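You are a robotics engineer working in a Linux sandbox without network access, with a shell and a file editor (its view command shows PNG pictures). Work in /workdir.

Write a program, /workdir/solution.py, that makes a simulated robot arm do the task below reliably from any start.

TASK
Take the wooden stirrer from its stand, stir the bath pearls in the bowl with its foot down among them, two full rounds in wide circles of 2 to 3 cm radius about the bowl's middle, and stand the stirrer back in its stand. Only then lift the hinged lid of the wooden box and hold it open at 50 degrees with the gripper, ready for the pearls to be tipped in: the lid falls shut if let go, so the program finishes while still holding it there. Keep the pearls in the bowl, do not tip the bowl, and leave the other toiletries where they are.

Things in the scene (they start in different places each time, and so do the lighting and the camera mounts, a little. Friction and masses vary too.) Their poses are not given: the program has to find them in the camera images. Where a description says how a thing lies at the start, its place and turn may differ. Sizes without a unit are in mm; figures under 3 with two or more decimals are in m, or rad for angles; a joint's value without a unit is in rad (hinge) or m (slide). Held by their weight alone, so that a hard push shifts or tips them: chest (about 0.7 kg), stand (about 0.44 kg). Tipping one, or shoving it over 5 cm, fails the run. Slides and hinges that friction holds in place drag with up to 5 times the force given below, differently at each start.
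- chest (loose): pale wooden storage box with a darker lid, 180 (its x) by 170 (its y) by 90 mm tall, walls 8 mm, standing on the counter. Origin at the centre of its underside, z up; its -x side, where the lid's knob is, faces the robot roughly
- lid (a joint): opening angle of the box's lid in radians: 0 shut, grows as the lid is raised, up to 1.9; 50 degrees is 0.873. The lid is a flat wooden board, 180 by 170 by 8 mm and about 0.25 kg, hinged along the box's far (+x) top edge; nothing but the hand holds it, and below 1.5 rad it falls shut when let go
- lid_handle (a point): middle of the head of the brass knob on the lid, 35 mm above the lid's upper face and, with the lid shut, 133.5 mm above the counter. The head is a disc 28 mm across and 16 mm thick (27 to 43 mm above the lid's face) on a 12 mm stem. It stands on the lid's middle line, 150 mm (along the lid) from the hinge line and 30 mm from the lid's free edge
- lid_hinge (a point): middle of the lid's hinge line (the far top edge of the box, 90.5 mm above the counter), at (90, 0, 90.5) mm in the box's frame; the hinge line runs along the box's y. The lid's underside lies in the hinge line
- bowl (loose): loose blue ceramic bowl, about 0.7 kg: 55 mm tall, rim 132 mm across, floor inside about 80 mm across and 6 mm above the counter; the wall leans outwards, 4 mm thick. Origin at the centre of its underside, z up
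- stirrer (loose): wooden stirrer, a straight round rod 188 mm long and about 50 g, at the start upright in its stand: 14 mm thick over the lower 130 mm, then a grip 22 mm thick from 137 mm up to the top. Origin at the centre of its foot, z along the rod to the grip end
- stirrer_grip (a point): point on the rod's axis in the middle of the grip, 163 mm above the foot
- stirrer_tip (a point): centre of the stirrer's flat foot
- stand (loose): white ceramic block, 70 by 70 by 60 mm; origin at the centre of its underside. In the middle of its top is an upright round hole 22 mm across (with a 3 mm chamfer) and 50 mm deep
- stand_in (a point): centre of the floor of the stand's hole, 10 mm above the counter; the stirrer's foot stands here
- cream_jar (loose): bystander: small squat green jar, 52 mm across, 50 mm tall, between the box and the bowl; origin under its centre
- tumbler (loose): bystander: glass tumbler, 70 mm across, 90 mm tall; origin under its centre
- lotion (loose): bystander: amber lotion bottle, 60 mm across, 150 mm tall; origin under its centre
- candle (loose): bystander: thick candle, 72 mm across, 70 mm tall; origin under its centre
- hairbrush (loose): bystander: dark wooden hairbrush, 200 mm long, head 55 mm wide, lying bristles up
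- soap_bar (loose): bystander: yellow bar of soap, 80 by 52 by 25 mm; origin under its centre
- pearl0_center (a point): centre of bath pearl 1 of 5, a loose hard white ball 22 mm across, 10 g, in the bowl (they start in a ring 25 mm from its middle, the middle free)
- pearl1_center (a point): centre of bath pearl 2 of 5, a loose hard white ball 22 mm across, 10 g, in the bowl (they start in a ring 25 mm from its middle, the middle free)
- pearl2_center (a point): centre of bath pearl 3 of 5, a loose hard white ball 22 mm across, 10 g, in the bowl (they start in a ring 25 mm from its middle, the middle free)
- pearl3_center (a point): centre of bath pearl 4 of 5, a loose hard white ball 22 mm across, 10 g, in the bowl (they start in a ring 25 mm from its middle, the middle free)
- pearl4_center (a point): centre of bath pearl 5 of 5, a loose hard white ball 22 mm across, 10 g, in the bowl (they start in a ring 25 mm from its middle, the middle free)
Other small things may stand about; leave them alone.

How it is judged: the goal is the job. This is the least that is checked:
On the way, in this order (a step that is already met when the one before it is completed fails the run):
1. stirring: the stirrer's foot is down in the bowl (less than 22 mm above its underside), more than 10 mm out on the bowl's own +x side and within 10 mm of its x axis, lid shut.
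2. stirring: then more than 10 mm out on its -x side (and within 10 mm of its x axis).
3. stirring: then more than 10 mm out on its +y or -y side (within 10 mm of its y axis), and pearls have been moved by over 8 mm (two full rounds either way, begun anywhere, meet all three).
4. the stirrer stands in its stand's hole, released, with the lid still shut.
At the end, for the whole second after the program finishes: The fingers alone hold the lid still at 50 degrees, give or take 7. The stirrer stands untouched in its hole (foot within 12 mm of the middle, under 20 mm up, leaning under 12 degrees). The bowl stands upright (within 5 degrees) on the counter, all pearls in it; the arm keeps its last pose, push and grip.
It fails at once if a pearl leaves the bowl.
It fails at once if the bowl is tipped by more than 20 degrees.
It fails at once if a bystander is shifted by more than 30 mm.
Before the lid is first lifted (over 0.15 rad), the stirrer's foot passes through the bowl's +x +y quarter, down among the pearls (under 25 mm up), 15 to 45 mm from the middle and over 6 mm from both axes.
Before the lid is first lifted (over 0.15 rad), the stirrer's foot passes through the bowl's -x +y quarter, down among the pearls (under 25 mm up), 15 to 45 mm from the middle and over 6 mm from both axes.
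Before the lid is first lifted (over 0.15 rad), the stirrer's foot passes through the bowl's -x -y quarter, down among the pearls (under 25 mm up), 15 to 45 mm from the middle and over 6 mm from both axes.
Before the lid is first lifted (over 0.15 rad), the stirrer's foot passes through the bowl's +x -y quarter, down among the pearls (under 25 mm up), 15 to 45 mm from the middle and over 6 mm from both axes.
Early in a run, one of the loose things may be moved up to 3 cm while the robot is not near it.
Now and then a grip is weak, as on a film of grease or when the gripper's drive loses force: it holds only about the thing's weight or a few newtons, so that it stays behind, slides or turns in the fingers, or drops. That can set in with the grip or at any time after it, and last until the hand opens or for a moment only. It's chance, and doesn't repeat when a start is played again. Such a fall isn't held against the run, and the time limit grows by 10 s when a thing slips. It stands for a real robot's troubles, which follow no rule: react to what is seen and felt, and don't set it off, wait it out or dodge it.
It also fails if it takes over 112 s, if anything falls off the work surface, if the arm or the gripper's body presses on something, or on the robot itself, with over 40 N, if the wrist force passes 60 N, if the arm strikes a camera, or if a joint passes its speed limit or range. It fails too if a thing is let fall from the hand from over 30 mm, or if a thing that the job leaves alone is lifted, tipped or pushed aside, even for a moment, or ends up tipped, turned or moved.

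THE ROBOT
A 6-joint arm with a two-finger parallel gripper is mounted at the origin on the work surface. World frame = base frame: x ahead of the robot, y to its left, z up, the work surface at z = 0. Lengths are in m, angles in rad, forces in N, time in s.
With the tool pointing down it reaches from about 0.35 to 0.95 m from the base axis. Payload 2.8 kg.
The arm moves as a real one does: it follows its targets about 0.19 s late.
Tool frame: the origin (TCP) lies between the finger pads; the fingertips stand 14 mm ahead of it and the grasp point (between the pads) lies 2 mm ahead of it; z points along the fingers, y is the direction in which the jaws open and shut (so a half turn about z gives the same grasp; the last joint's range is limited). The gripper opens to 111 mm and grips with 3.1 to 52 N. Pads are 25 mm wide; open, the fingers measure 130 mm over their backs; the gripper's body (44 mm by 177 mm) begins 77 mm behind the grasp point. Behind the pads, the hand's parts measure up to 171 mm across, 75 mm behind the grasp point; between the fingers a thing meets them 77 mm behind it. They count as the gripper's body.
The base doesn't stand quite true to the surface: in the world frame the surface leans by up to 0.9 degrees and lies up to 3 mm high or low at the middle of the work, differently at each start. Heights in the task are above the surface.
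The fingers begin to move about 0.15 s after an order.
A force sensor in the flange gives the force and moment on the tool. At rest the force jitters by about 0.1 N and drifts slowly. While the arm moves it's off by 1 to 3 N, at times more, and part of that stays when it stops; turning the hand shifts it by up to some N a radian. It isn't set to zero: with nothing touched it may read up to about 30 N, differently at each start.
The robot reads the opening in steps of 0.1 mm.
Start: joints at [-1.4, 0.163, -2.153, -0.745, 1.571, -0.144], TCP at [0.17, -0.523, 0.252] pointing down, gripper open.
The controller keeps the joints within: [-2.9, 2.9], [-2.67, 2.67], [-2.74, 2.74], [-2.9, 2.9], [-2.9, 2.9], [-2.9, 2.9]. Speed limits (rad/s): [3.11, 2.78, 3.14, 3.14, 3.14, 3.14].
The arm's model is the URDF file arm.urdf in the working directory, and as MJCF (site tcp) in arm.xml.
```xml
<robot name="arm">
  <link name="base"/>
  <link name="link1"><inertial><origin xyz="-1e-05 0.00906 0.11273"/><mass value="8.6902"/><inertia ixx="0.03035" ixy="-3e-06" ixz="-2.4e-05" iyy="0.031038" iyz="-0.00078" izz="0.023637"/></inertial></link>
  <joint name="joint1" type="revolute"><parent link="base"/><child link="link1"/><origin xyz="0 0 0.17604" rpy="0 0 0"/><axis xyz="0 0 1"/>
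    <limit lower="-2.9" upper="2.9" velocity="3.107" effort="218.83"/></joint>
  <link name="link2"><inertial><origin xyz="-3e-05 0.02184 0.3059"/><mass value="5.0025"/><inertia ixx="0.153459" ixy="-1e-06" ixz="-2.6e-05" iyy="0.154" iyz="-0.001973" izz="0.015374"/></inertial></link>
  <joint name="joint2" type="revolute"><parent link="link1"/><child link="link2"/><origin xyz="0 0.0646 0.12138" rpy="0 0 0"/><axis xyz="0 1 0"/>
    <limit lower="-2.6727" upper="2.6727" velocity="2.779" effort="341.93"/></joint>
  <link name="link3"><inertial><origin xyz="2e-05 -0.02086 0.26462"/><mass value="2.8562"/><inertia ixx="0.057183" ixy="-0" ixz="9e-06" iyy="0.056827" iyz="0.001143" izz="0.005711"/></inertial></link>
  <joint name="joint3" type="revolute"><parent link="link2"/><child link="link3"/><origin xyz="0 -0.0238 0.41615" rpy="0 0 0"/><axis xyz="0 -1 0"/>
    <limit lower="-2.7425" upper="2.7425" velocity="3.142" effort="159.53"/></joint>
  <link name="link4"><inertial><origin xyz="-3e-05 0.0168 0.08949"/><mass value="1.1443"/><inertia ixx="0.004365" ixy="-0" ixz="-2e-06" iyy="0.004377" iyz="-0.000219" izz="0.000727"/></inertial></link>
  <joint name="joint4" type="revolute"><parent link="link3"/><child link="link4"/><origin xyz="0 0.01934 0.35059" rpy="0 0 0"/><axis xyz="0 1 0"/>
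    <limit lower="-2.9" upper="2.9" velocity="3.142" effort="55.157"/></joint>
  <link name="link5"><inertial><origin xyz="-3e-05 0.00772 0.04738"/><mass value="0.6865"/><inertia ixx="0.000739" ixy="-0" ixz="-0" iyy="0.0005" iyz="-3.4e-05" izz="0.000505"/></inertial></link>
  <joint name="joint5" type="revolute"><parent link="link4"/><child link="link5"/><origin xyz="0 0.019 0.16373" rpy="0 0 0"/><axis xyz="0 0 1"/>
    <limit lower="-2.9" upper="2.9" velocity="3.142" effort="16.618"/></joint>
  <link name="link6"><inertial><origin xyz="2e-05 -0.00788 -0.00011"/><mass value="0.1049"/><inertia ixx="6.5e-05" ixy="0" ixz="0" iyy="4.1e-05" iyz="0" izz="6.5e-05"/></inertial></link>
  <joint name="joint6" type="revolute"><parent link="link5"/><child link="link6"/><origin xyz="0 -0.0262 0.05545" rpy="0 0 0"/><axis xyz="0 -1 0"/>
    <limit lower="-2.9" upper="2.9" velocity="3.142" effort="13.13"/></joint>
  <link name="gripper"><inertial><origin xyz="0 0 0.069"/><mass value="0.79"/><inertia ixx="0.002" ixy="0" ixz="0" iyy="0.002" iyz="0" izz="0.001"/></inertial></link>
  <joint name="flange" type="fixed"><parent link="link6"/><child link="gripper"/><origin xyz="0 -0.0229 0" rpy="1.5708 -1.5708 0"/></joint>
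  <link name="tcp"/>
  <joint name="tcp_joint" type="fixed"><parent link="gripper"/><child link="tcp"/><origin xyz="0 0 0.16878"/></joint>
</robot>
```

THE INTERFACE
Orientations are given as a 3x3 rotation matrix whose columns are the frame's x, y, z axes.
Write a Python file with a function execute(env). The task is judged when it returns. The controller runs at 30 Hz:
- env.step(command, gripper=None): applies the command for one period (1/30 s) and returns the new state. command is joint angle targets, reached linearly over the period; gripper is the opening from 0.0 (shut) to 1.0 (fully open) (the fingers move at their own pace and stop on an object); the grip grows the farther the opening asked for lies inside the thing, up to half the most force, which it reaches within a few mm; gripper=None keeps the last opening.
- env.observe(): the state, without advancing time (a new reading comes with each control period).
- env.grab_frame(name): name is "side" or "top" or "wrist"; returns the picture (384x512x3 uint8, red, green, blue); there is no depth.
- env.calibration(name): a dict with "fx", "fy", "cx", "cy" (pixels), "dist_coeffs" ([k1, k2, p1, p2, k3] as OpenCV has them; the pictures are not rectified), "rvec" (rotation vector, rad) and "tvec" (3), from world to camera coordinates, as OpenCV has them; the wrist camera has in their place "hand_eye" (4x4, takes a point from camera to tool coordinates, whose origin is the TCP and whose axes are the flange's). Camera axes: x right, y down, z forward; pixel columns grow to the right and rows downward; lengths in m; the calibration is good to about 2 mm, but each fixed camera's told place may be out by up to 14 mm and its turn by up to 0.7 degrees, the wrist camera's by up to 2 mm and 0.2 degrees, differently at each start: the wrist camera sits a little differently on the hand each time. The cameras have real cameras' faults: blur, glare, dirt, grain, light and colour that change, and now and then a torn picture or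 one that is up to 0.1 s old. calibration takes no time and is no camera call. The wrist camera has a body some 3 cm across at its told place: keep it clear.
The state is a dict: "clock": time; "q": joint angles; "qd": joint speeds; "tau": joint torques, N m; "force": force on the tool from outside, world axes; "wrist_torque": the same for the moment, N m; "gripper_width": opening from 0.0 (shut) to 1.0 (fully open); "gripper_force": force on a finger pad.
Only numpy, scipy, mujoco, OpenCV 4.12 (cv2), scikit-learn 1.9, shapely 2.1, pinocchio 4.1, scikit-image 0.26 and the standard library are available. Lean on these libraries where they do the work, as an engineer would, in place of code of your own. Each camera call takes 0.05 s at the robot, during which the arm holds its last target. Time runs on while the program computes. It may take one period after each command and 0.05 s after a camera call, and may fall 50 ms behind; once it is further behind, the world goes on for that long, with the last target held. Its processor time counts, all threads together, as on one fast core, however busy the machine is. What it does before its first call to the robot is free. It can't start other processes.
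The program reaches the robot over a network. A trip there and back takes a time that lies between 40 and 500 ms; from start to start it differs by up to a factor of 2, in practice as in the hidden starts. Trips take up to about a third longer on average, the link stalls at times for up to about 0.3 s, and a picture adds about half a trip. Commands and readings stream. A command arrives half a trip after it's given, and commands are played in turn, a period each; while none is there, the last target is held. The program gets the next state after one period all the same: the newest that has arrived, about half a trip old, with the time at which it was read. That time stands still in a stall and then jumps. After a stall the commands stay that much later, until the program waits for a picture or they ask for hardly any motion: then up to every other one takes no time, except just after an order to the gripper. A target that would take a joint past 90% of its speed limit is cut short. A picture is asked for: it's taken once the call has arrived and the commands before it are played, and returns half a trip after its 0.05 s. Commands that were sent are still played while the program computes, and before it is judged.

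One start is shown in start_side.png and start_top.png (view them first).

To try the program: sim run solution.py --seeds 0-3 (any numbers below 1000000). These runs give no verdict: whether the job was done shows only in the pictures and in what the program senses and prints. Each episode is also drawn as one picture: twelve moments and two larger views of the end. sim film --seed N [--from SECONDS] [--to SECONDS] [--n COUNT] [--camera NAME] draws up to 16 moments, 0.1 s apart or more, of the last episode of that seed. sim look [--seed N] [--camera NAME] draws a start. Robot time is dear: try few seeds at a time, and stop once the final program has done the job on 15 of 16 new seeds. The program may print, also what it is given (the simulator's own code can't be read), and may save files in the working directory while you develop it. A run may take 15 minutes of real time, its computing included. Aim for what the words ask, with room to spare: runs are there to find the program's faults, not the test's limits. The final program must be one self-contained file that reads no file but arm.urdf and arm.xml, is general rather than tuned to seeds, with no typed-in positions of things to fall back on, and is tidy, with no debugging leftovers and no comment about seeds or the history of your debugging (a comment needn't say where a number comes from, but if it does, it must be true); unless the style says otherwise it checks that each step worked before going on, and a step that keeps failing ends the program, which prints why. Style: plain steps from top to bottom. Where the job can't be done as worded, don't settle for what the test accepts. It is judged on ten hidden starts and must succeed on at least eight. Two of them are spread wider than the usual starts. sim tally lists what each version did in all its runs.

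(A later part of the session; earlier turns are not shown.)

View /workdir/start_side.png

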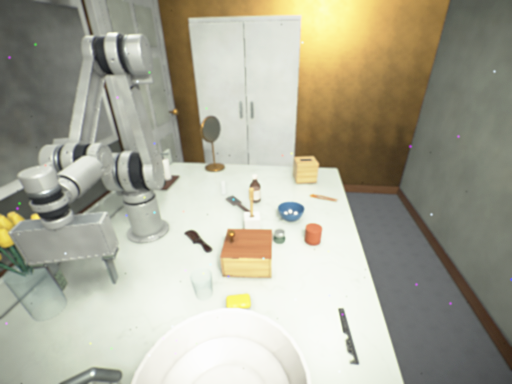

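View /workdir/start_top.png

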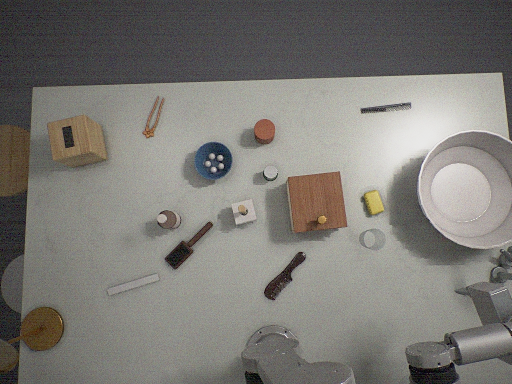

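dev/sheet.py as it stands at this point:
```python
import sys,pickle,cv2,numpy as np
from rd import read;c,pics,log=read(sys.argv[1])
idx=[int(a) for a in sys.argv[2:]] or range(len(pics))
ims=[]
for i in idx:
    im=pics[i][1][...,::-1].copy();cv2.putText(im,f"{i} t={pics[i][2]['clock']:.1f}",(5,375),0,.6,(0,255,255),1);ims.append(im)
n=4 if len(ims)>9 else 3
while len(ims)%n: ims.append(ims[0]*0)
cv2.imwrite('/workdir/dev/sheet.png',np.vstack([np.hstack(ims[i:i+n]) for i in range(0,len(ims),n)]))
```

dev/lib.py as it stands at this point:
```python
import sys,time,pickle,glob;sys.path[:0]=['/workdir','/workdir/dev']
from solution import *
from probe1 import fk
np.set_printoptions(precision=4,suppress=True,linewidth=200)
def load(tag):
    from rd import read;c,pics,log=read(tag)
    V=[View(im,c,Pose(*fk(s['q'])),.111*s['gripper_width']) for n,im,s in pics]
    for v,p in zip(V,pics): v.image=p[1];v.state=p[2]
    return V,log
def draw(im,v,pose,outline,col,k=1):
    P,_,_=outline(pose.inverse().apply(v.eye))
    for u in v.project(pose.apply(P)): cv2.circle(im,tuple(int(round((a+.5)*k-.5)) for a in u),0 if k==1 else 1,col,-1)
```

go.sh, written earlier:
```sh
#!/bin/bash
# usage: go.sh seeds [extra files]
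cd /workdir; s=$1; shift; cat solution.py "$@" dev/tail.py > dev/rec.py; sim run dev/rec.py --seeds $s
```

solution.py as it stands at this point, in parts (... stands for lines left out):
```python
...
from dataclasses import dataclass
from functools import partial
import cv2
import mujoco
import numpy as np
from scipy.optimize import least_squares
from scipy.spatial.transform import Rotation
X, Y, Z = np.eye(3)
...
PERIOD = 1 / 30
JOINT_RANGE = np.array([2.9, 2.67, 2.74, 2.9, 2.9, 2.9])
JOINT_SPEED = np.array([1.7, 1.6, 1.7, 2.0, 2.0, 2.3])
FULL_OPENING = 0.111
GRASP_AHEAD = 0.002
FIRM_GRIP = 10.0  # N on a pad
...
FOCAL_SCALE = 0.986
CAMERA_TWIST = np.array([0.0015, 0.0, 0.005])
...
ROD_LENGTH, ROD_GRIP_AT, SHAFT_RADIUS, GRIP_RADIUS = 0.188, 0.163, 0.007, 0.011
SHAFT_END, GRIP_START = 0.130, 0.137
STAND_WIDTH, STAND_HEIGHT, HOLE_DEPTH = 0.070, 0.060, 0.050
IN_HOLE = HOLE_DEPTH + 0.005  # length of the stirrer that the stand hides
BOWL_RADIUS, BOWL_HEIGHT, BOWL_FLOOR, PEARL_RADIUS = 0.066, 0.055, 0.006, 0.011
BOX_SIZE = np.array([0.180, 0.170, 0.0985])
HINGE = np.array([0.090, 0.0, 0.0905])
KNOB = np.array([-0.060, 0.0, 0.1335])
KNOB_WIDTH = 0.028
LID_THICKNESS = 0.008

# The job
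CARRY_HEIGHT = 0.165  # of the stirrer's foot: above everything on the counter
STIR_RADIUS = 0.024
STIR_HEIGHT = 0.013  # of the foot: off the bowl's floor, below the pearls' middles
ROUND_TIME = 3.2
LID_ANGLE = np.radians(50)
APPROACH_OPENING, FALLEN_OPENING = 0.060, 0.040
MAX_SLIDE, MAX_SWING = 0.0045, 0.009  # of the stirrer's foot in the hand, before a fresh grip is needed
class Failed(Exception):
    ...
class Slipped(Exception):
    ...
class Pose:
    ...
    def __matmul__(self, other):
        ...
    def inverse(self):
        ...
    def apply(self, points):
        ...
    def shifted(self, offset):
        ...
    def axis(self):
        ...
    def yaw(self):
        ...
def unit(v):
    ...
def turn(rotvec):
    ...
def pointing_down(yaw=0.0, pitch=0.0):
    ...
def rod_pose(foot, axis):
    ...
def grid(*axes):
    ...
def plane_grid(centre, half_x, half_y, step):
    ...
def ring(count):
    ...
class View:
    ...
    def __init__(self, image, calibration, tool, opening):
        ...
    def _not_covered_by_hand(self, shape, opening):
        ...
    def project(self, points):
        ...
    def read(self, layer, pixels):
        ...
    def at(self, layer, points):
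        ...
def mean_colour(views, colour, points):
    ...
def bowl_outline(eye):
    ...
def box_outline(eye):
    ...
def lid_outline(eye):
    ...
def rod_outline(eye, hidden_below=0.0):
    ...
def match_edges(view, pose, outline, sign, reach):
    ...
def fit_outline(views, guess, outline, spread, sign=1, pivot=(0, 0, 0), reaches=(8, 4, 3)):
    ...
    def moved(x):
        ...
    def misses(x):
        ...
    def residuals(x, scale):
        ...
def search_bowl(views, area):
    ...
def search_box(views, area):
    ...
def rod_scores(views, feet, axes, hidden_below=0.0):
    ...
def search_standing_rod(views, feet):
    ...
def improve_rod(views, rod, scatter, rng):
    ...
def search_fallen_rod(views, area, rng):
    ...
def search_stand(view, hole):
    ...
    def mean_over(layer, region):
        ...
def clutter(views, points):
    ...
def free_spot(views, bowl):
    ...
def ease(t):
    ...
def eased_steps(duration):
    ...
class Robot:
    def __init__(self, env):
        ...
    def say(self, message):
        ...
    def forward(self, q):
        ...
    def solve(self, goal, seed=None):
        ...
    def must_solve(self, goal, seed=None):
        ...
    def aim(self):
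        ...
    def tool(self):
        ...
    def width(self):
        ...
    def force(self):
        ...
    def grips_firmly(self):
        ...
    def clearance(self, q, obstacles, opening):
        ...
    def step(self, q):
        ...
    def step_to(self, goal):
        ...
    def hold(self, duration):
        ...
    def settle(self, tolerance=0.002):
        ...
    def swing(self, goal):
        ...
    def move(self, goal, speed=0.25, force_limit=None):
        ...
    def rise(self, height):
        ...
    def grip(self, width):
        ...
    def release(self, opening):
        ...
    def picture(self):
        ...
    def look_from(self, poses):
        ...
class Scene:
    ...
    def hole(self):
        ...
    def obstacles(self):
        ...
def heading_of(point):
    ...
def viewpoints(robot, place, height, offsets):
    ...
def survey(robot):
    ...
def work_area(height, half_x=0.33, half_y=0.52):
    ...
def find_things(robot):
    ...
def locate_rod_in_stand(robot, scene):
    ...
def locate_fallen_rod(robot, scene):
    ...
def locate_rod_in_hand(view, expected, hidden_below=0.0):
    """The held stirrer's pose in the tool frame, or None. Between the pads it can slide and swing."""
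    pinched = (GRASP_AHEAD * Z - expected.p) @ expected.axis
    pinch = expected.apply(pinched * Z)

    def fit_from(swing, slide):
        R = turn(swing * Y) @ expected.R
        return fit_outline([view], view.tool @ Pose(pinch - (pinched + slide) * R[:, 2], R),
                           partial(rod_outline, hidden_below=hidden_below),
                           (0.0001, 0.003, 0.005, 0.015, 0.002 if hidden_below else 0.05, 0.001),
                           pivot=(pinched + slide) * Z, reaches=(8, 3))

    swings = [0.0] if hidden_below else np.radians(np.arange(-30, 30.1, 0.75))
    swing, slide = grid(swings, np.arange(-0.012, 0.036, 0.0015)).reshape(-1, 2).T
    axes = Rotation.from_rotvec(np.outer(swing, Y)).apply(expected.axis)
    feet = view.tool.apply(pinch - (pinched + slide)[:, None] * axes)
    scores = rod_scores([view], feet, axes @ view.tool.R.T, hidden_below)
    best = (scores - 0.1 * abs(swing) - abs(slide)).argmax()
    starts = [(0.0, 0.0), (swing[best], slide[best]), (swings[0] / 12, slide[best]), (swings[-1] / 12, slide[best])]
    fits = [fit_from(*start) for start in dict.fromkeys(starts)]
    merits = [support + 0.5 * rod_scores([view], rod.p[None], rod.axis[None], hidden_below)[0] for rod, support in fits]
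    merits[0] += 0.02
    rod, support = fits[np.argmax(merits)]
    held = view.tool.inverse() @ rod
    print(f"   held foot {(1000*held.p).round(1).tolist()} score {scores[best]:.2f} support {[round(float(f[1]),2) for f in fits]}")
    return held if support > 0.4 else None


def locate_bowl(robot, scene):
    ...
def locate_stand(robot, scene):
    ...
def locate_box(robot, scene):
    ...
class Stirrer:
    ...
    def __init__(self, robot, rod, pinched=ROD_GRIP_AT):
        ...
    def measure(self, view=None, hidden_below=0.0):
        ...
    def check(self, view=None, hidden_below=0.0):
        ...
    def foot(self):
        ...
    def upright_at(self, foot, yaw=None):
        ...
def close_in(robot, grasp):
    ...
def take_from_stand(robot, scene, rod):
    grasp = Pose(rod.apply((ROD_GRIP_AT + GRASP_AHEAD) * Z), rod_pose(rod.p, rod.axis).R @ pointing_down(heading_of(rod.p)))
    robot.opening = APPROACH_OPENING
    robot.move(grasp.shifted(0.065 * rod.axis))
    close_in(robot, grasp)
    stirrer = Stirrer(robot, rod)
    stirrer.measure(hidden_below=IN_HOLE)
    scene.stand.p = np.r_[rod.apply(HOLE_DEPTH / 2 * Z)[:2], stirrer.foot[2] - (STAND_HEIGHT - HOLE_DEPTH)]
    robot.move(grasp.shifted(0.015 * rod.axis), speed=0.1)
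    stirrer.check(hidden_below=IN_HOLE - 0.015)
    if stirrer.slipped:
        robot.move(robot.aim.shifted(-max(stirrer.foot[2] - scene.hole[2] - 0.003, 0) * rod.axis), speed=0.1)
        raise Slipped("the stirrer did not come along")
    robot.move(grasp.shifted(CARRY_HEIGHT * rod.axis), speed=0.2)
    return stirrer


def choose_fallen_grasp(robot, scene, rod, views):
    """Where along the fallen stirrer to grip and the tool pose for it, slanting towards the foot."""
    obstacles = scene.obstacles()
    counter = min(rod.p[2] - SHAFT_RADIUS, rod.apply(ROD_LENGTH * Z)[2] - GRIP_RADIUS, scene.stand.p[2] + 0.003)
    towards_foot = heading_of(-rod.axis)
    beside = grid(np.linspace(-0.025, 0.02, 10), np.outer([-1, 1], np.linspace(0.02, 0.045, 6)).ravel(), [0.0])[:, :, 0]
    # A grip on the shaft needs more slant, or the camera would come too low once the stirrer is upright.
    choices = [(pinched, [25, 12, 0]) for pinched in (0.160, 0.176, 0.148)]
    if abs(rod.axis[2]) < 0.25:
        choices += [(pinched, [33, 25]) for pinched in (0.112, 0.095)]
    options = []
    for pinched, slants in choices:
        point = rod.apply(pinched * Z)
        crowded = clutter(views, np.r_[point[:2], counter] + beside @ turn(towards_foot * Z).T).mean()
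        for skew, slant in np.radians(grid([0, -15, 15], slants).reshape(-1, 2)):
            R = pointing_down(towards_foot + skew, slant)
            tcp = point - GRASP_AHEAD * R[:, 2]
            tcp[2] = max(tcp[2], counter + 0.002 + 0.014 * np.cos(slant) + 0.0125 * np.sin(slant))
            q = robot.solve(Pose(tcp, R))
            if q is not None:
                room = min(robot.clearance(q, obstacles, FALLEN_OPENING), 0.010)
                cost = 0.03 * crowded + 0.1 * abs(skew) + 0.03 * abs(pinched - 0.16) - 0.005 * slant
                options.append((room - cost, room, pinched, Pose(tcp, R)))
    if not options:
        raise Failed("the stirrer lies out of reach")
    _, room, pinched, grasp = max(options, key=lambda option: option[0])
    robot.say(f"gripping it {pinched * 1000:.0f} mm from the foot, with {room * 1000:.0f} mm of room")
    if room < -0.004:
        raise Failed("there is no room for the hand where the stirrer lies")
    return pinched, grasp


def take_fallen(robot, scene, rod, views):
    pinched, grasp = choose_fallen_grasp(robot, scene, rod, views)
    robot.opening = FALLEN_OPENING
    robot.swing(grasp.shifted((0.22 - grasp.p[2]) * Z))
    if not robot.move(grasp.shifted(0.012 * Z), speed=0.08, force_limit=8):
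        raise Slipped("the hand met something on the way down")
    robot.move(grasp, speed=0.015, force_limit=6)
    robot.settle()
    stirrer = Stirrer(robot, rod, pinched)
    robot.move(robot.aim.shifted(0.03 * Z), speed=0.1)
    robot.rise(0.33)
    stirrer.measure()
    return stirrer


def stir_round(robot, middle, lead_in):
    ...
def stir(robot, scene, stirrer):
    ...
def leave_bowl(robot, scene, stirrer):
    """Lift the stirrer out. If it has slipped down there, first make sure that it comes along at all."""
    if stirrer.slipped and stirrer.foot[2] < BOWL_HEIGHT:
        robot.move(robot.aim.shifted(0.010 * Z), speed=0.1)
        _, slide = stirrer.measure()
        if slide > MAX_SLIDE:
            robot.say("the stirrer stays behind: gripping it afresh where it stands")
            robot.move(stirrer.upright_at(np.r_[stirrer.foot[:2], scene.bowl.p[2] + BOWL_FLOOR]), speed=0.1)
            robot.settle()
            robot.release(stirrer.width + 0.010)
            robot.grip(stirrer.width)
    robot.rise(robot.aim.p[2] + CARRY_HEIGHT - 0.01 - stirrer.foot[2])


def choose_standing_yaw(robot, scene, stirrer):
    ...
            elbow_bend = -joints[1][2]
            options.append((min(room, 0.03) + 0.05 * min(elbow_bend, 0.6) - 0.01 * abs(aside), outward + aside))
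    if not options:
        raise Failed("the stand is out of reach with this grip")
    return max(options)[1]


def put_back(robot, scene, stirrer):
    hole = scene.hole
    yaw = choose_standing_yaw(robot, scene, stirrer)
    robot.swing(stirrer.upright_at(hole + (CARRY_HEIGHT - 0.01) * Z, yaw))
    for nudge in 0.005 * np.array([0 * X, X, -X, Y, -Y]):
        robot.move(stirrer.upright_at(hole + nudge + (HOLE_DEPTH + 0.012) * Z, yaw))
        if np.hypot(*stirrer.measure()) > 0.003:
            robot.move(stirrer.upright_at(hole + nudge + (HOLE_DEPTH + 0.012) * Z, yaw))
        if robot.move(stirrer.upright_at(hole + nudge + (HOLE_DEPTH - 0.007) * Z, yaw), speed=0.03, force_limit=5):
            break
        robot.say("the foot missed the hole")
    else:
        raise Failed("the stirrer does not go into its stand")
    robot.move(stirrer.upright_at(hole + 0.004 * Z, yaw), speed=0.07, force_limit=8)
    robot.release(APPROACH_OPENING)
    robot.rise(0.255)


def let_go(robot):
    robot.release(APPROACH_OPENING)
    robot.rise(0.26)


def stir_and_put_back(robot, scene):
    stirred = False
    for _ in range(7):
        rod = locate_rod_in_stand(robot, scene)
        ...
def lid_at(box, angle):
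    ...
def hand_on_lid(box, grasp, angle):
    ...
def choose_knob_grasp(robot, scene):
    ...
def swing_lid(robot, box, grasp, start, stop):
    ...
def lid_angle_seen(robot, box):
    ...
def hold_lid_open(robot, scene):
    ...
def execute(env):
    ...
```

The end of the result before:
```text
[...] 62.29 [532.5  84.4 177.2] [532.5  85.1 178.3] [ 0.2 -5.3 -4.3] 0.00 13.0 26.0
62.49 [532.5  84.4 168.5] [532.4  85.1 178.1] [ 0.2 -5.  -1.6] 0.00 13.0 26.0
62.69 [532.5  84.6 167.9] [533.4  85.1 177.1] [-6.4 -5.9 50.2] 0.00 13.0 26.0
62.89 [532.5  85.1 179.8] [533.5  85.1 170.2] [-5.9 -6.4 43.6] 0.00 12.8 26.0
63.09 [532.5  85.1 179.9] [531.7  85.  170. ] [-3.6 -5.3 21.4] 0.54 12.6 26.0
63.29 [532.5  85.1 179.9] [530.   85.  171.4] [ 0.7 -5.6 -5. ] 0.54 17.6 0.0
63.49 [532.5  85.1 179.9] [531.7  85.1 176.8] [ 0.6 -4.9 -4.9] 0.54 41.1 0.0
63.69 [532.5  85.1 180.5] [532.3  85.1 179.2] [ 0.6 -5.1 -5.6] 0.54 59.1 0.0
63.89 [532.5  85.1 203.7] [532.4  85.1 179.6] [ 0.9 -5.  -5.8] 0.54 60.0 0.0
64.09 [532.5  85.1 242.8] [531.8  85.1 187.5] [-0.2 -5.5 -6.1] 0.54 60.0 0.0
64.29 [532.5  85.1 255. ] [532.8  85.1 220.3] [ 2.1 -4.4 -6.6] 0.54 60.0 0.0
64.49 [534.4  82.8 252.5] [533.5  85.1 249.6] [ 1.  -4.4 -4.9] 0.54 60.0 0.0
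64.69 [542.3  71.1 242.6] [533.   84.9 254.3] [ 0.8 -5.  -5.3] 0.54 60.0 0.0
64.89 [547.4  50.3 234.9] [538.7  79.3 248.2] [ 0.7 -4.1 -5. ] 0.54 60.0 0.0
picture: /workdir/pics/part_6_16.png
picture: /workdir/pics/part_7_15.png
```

```bash
cd /workdir; python3 dev/sheet.py a2d3inj 2 7 8 9 10 11
```

View /workdir/dev/sheet.png

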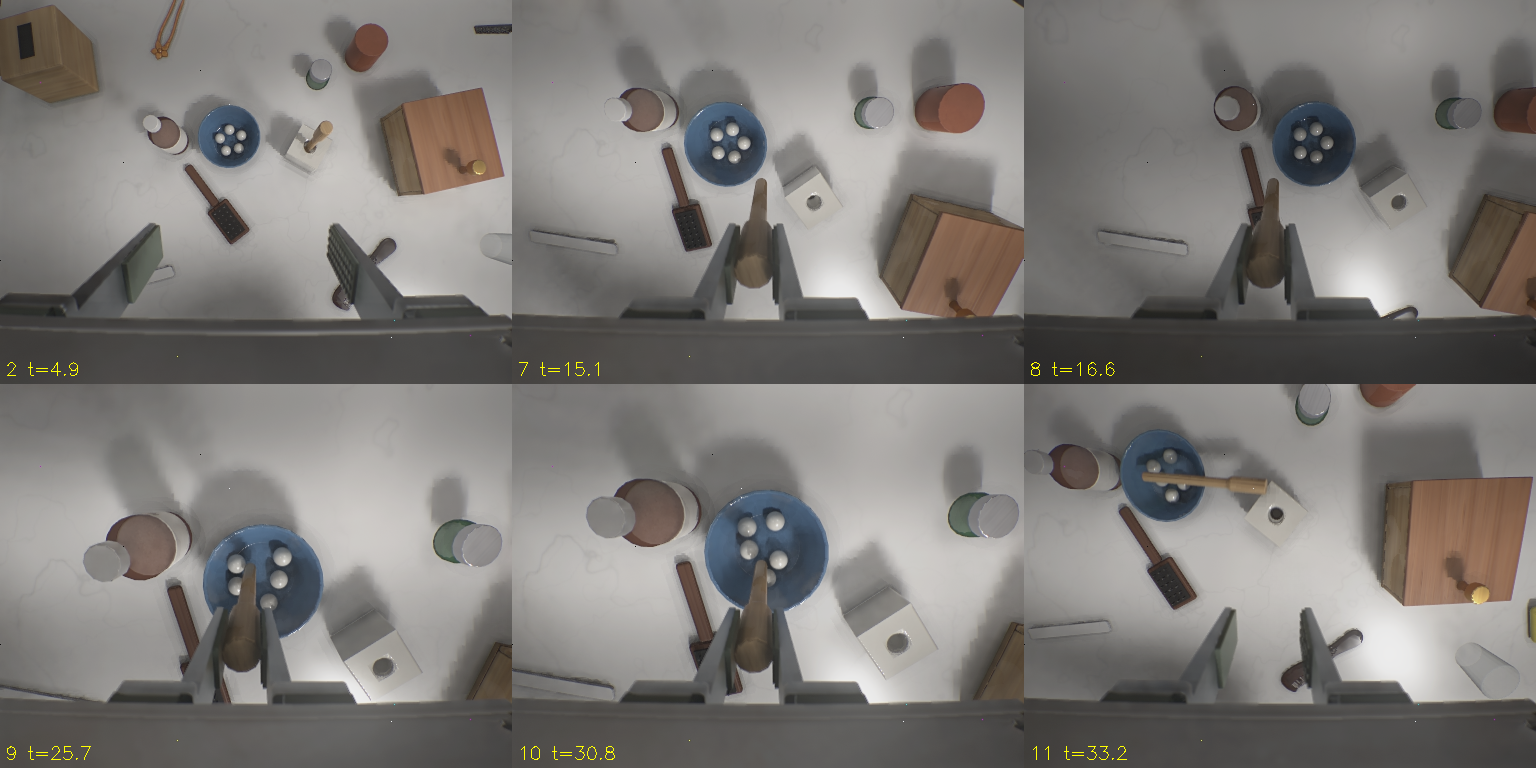

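```bash
cd /workdir; python3 - <<'E'
s=open('solution.py').read()
def rep(a,b):
    global s
    assert s.count(a)==1,a
    s=s.replace(a,b)
def between(a,b,new):
    global s
    i=s.index(a);j=s.index(b,i);s=s[:i]+new+s[j:]
rep("CARRY_HEIGHT = 0.165","CARRY_HEIGHT = 0.175")
rep("robot.rise(robot.aim.p[2] + CARRY_HEIGHT - 0.01 - stirrer.foot[2])","robot.rise(robot.aim.p[2] + CARRY_HEIGHT - stirrer.foot[2])")
rep("robot.move(grasp.shifted(CARRY_HEIGHT * rod.axis), speed=0.2)","robot.move(grasp.shifted((CARRY_HEIGHT - rod.p[2]) * rod.axis), speed=0.2)")
rep('''    pinch = expected.apply(pinched * Z)
''','''    pinch = expected.apply(pinched * Z)
    # A slide shows at the top end, which is out of sight when the shaft is held.
    top_in_sight = pinched > SHAFT_END
''')
rep("(0.0001, 0.003, 0.005, 0.015, 0.002 if hidden_below else 0.05, 0.001),","(0.0001, 0.003, 0.005 if top_in_sight else 0.0001, 0.015, 0.002 if hidden_below else 0.05, 0.001),")
rep("    swing, slide = grid(swings, np.arange(-0.012, 0.036, 0.0015)).reshape(-1, 2).T\n","    slides = np.arange(-0.012, 0.036, 0.0015) if top_in_sight else [0.0]\n    swing, slide = grid(swings, slides).reshape(-1, 2).T\n")
rep('''            q = robot.solve(Pose(tcp, R))
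            if q is not None:
''','''            q, *higher = (robot.solve(pose) for pose in (Pose(tcp, R), *way_up(Pose(tcp, R))))
            if all(joints is not None for joints in (q, *higher)):
''')
rep('''def choose_fallen_grasp''','''def way_up(grasp):
    """Two tool poses above a low grasp; the higher one keeps away from the robot's base."""
    outward = max(0.44 - np.hypot(*grasp.p[:2]), 0.0) * unit(grasp.p * [1, 1, 0])
    return grasp.shifted(0.08 * Z), grasp.shifted(outward + max(0.22 - grasp.p[2], 0.12) * Z)


def choose_fallen_grasp''')
rep('''    robot.swing(grasp.shifted((0.22 - grasp.p[2]) * Z))
    if not robot.move(grasp.shifted(0.012 * Z), speed=0.08, force_limit=8):
''','''    above, high = way_up(grasp)
    robot.swing(high)
    robot.move(above)
    if not robot.move(grasp.shifted(0.012 * Z), speed=0.06, force_limit=8):
''')
rep('''    robot.move(robot.aim.shifted(0.03 * Z), speed=0.1)
    robot.rise(0.33)
''','''    robot.move(above, speed=0.15)
    robot.move(high)
    robot.rise(0.33)
''')
between("def put_back","def let_go",'''def put_back(robot, scene, stirrer):
    yaw = choose_standing_yaw(robot, scene, stirrer)

    def hand_at(depth, nudge):
        return stirrer.upright_at(scene.hole + nudge + (HOLE_DEPTH - depth) * Z, yaw)

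    robot.swing(hand_at(HOLE_DEPTH - CARRY_HEIGHT + 0.01, 0))
    for nudge in 0.006 * np.array([0 * X, X, -X, Y, -Y]):
        robot.move(hand_at(-0.012, nudge))
        if np.hypot(*stirrer.measure()) > 0.003:
            robot.move(hand_at(-0.012, nudge))
        # Short hops bound the force if the foot comes down beside the hole.
        if all(robot.move(hand_at(depth, nudge), speed=0.04, force_limit=5) for depth in (0.006, 0.014)):
            robot.move(hand_at(HOLE_DEPTH - 0.005, nudge), speed=0.07, force_limit=8)
            robot.release(APPROACH_OPENING)
            robot.rise(0.255)
            return
        robot.say("the foot missed the hole")
    raise Failed("the stirrer does not go into its stand")


''')
rep('''    robot.release(APPROACH_OPENING)
    robot.rise(0.26)
''','''    robot.release(APPROACH_OPENING if robot.aim.p[2] > 0.11 else FALLEN_OPENING)
    if robot.aim.p[2] < 0.11:
        for pose in way_up(robot.aim):
            robot.move(pose)
    robot.rise(0.26)
''')
rep('''    robot.release(APPROACH_OPENING if robot.aim.p[2] > 0.11 else FALLEN_OPENING)
    if robot.aim.p[2] < 0.11:
        for pose in way_up(robot.aim):
            robot.move(pose)
''','''    robot.release(FALLEN_OPENING)
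    if robot.aim.p[2] < 0.11:
        for pose in way_up(robot.aim):
            robot.move(pose)
''')
rep("    robot.release(FALLEN_OPENING)\n    if robot.aim.p[2] < 0.11:","    low = robot.aim.p[2] < 0.11\n    robot.release(FALLEN_OPENING if low else APPROACH_OPENING)\n    if low:")
open('solution.py','w').write(s)
E
cat > dev/t.py <<'E'
from lib import *
V,log=load('a2d3inj')
for i,v in enumerate(V):
    if abs(v.state['gripper_width']*111-13)<2: print(i)
rod=rod_pose([0.634,0.229,0.01],unit(np.array([.1,-.99,.04])))
q=[l[2]['q'] for l in log if 54.3<l[2]['clock']<54.5][0];seen=Pose(*fk(q)).inverse()@rod;ax=unit(seen.axis*[1,0,1]);h=Pose(seen.apply(.112*Z)*[1,0,1]-.112*ax,np.column_stack([np.cross(Y,ax),Y,ax]));print(h.p)
ims=[]
for v in V:
    if abs(v.state['gripper_width']*111-13)<2:
        h=locate_rod_in_hand(v,h);im=v.image[...,::-1].copy();draw(im,v,v.tool@h,rod_outline,(255,0,0));ims.append(im)
cv2.imwrite('dev/t.png',cv2.resize(np.hstack(ims),None,fx=1.5,fy=1.5))
E
python3 dev/t.py
```

View /workdir/dev/t.png

```text
21
22
[0.088  0.     0.0729]
   held foot [86.1, -1.1, 75.6] score 0.82 support [1.0, 1.0, 1.0, 1.0]
   held foot [86.5, -0.5, 75.1] score 0.82 support [1.0, 1.0, 1.0, 1.0]
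```

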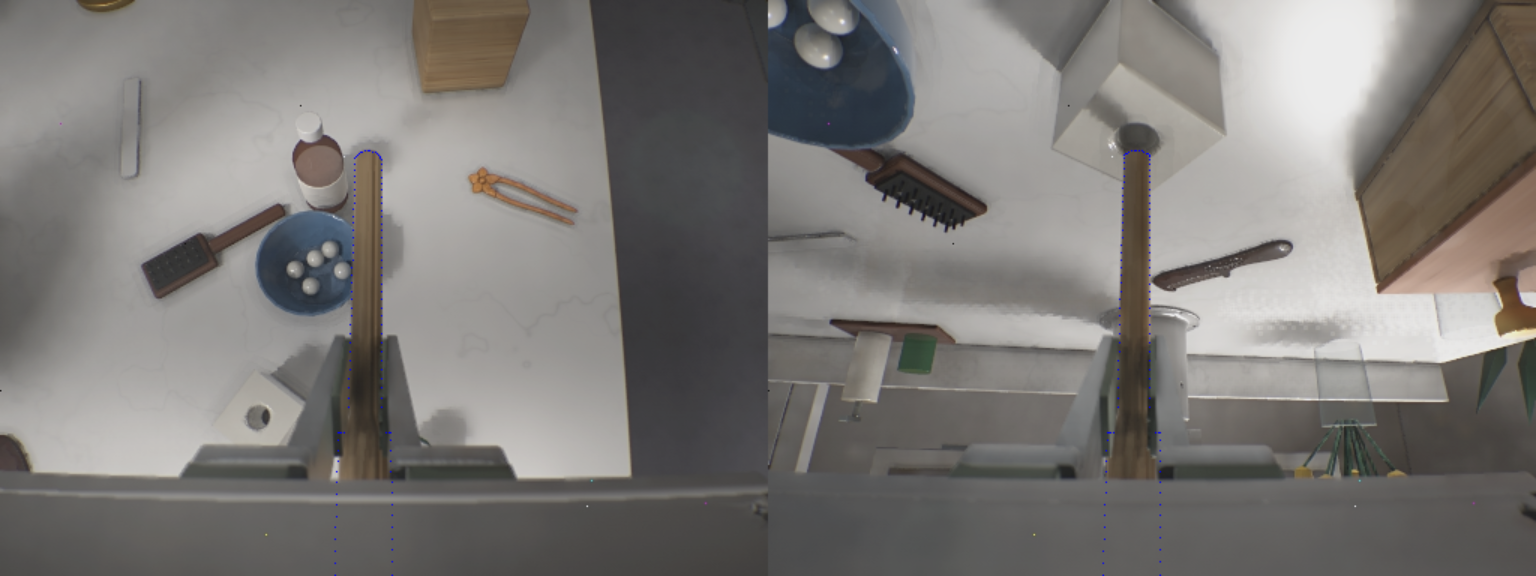

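```bash
cd /workdir; dev/go.sh 16 dev/inject.py dev/iD.py dev/iC.py | grep -v "held foot"; dev/go.sh 15 dev/inject.py dev/iB.py | grep -v "held foot"; dev/go.sh 17 dev/inject.py dev/iB.py | grep -v "held foot"
```

```text
seed 16: ran (93.93 s, 1.44 s of it while the program computed)
  peaks (forces smoothed over 0.04 s; joint_speed as a share of its limit): {'wrist_N': 28.62, 'joint_speed': 0.71}
  printed:
    tag a2d3inj
    [  4.9 s] bowl at [0.55 0.25] (0.79), box at [ 0.52 -0.18] (0.88), stirrer at [0.52 0.08] (0.81)
    [  8.3 s] stirrer in its stand at [0.5237 0.0824 0.0117], leaning 0.7 degrees (fit 0.90) score 0.93
    [ 16.4 s] bowl at [0.547  0.249  0.0048] (fit 1.00)
    [ 25.7 s] one round stirred; the bowl is 5 mm from its place
    [ 30.7 s] one round stirred; the bowl is 10 mm from its place
    INJECT locate_stand 31.75
    [ 33.2 s] stand at [0.5237 0.0815 0.0018] (0.87)
    [ 33.5 s] the stirrer cannot be made out in the fingers
    [ 33.6 s] lost the stirrer: it is gone from the fingers
    [ 37.4 s] the stand is empty
    [ 42.6 s] stirrer seen near [0.74 0.29 0.01] (1.00)
    [ 47.9 s] stirrer's foot at [0.669 0.354 0.008], axis [ 0.75 -0.66  0.04] (fit 0.97)
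    [ 47.9 s] gripping it 160 mm from the foot, with 10 mm of room
    [ 70.1 s] stirrer in its stand at [0.5229 0.0827 0.0138], leaning 0.5 degrees (fit 0.90) score 0.94
    [ 70.1 s] the pearls are stirred and the stirrer stands in its stand
    [ 73.0 s] box at [ 0.5289 -0.1938  0.0052], turned 11.8 degrees (fit 1.00 against 0.49)
    INJECT swing_lid 78.2833
    [ 79.9 s] lost the knob: it is gone from the fingers
    [ 84.6 s] box at [ 0.5283 -0.1936  0.0048], turned 12.0 degrees (fit 1.00 against 0.26)
       hinge [-1.  -0.4 -1.4]
    [ 92.1 s] lid at 50.1 degrees (fit 0.90), grip 26 N
       hinge [-1.1 -0.3 -1.4]
    [ 92.6 s] lid at 50.1 degrees (fit 0.92), grip 26 N
    [ 92.6 s] done: holding the lid open
seed 16 drawn, picture: /workdir/pics/film_21_16.png
1 run
seed 15: ran (41.58 s, 0.69 s of it while the program computed)
  peaks (forces smoothed over 0.04 s; joint_speed as a share of its limit): {'wrist_N': 2.93, 'joint_speed': 0.53}
  printed:
    tag b9e9inj
    [  5.2 s] bowl at [ 0.54 -0.2 ] (0.55), box at [0.55 0.35] (0.84), stirrer at [0.55 0.14] (0.75)
    [  8.8 s] stirrer in its stand at [0.55   0.1373 0.0078], leaning 0.7 degrees (fit 0.92) score 0.99
    [ 17.6 s] bowl at [ 5.350e-01 -2.012e-01 -3.000e-04] (fit 1.00)
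    INJECT stir_round 23.05
    [ 24.7 s] lost the stirrer: it is gone from the fingers
    [ 29.4 s] the stand is empty
    [ 35.1 s] stirrer seen near [ 0.39 -0.14  0.  ] (0.71)
    [ 40.0 s] stirrer's foot at [ 0.434 -0.224  0.007], axis [-0.51  0.86  0.01] (fit 0.92)
    [ 40.0 s] giving up: the stirrer lies out of reach
seed 15 drawn, picture: /workdir/pics/film_22_15.png
1 run
seed 17: stopped at 112.01 s: out of time (112.01 s, 1.58 s of it while the program computed)
  peaks (forces smoothed over 0.04 s; joint_speed as a share of its limit): {'wrist_N': 43.91, 'joint_speed': 0.62}
  printed:
    tag b840inj
    [  5.1 s] bowl at [ 0.62 -0.32] (0.76), box at [0.62 0.2 ] (0.87), stirrer at [ 0.51 -0.06] (0.82)
    [  8.5 s] stirrer in its stand at [ 0.5139 -0.0554  0.0103], leaning 0.5 degrees (fit 0.92) score 0.95
    [ 17.0 s] bowl at [ 0.6204 -0.3136  0.0011] (fit 1.00)
    INJECT stir_round 22.4667
    [ 24.1 s] lost the stirrer: it is gone from the fingers
    [ 28.7 s] the stand is empty
    [ 33.8 s] stirrer seen near [ 0.55 -0.19  0.05] (0.98)
    [ 38.6 s] stirrer's foot at [ 0.605 -0.261  0.071], axis [-0.55  0.78 -0.31] (fit 0.99)
    [ 38.6 s] gripping it 148 mm from the foot, with 10 mm of room
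    [ 54.5 s] the foot missed the hole
    [ 57.6 s] the foot missed the hole
    [ 67.7 s] stirrer in its stand at [ 0.5128 -0.0554  0.0103], leaning 4.0 degrees (fit 0.93) score 0.85
    [ 76.4 s] bowl at [ 0.6268 -0.3144  0.0012] (fit 1.00)
    [ 85.6 s] one round stirred; the bowl is 10 mm from its place
    [ 90.7 s] one round stirred; the bowl is 14 mm from its place
    [ 93.3 s] stand at [ 5.098e-01 -5.400e-02 -3.000e-04] (0.88)
    [103.5 s] stirrer in its stand at [ 0.5128 -0.0548  0.0103], leaning 0.7 degrees (fit 0.90) score 0.95
    [103.5 s] the pearls are stirred and the stirrer stands in its stand
    [106.4 s] box at [0.626  0.1979 0.004 ], turned -13.1 degrees (fit 1.00 against 0.50)
seed 17 drawn, picture: /workdir/pics/film_23_17.png
1 run
```

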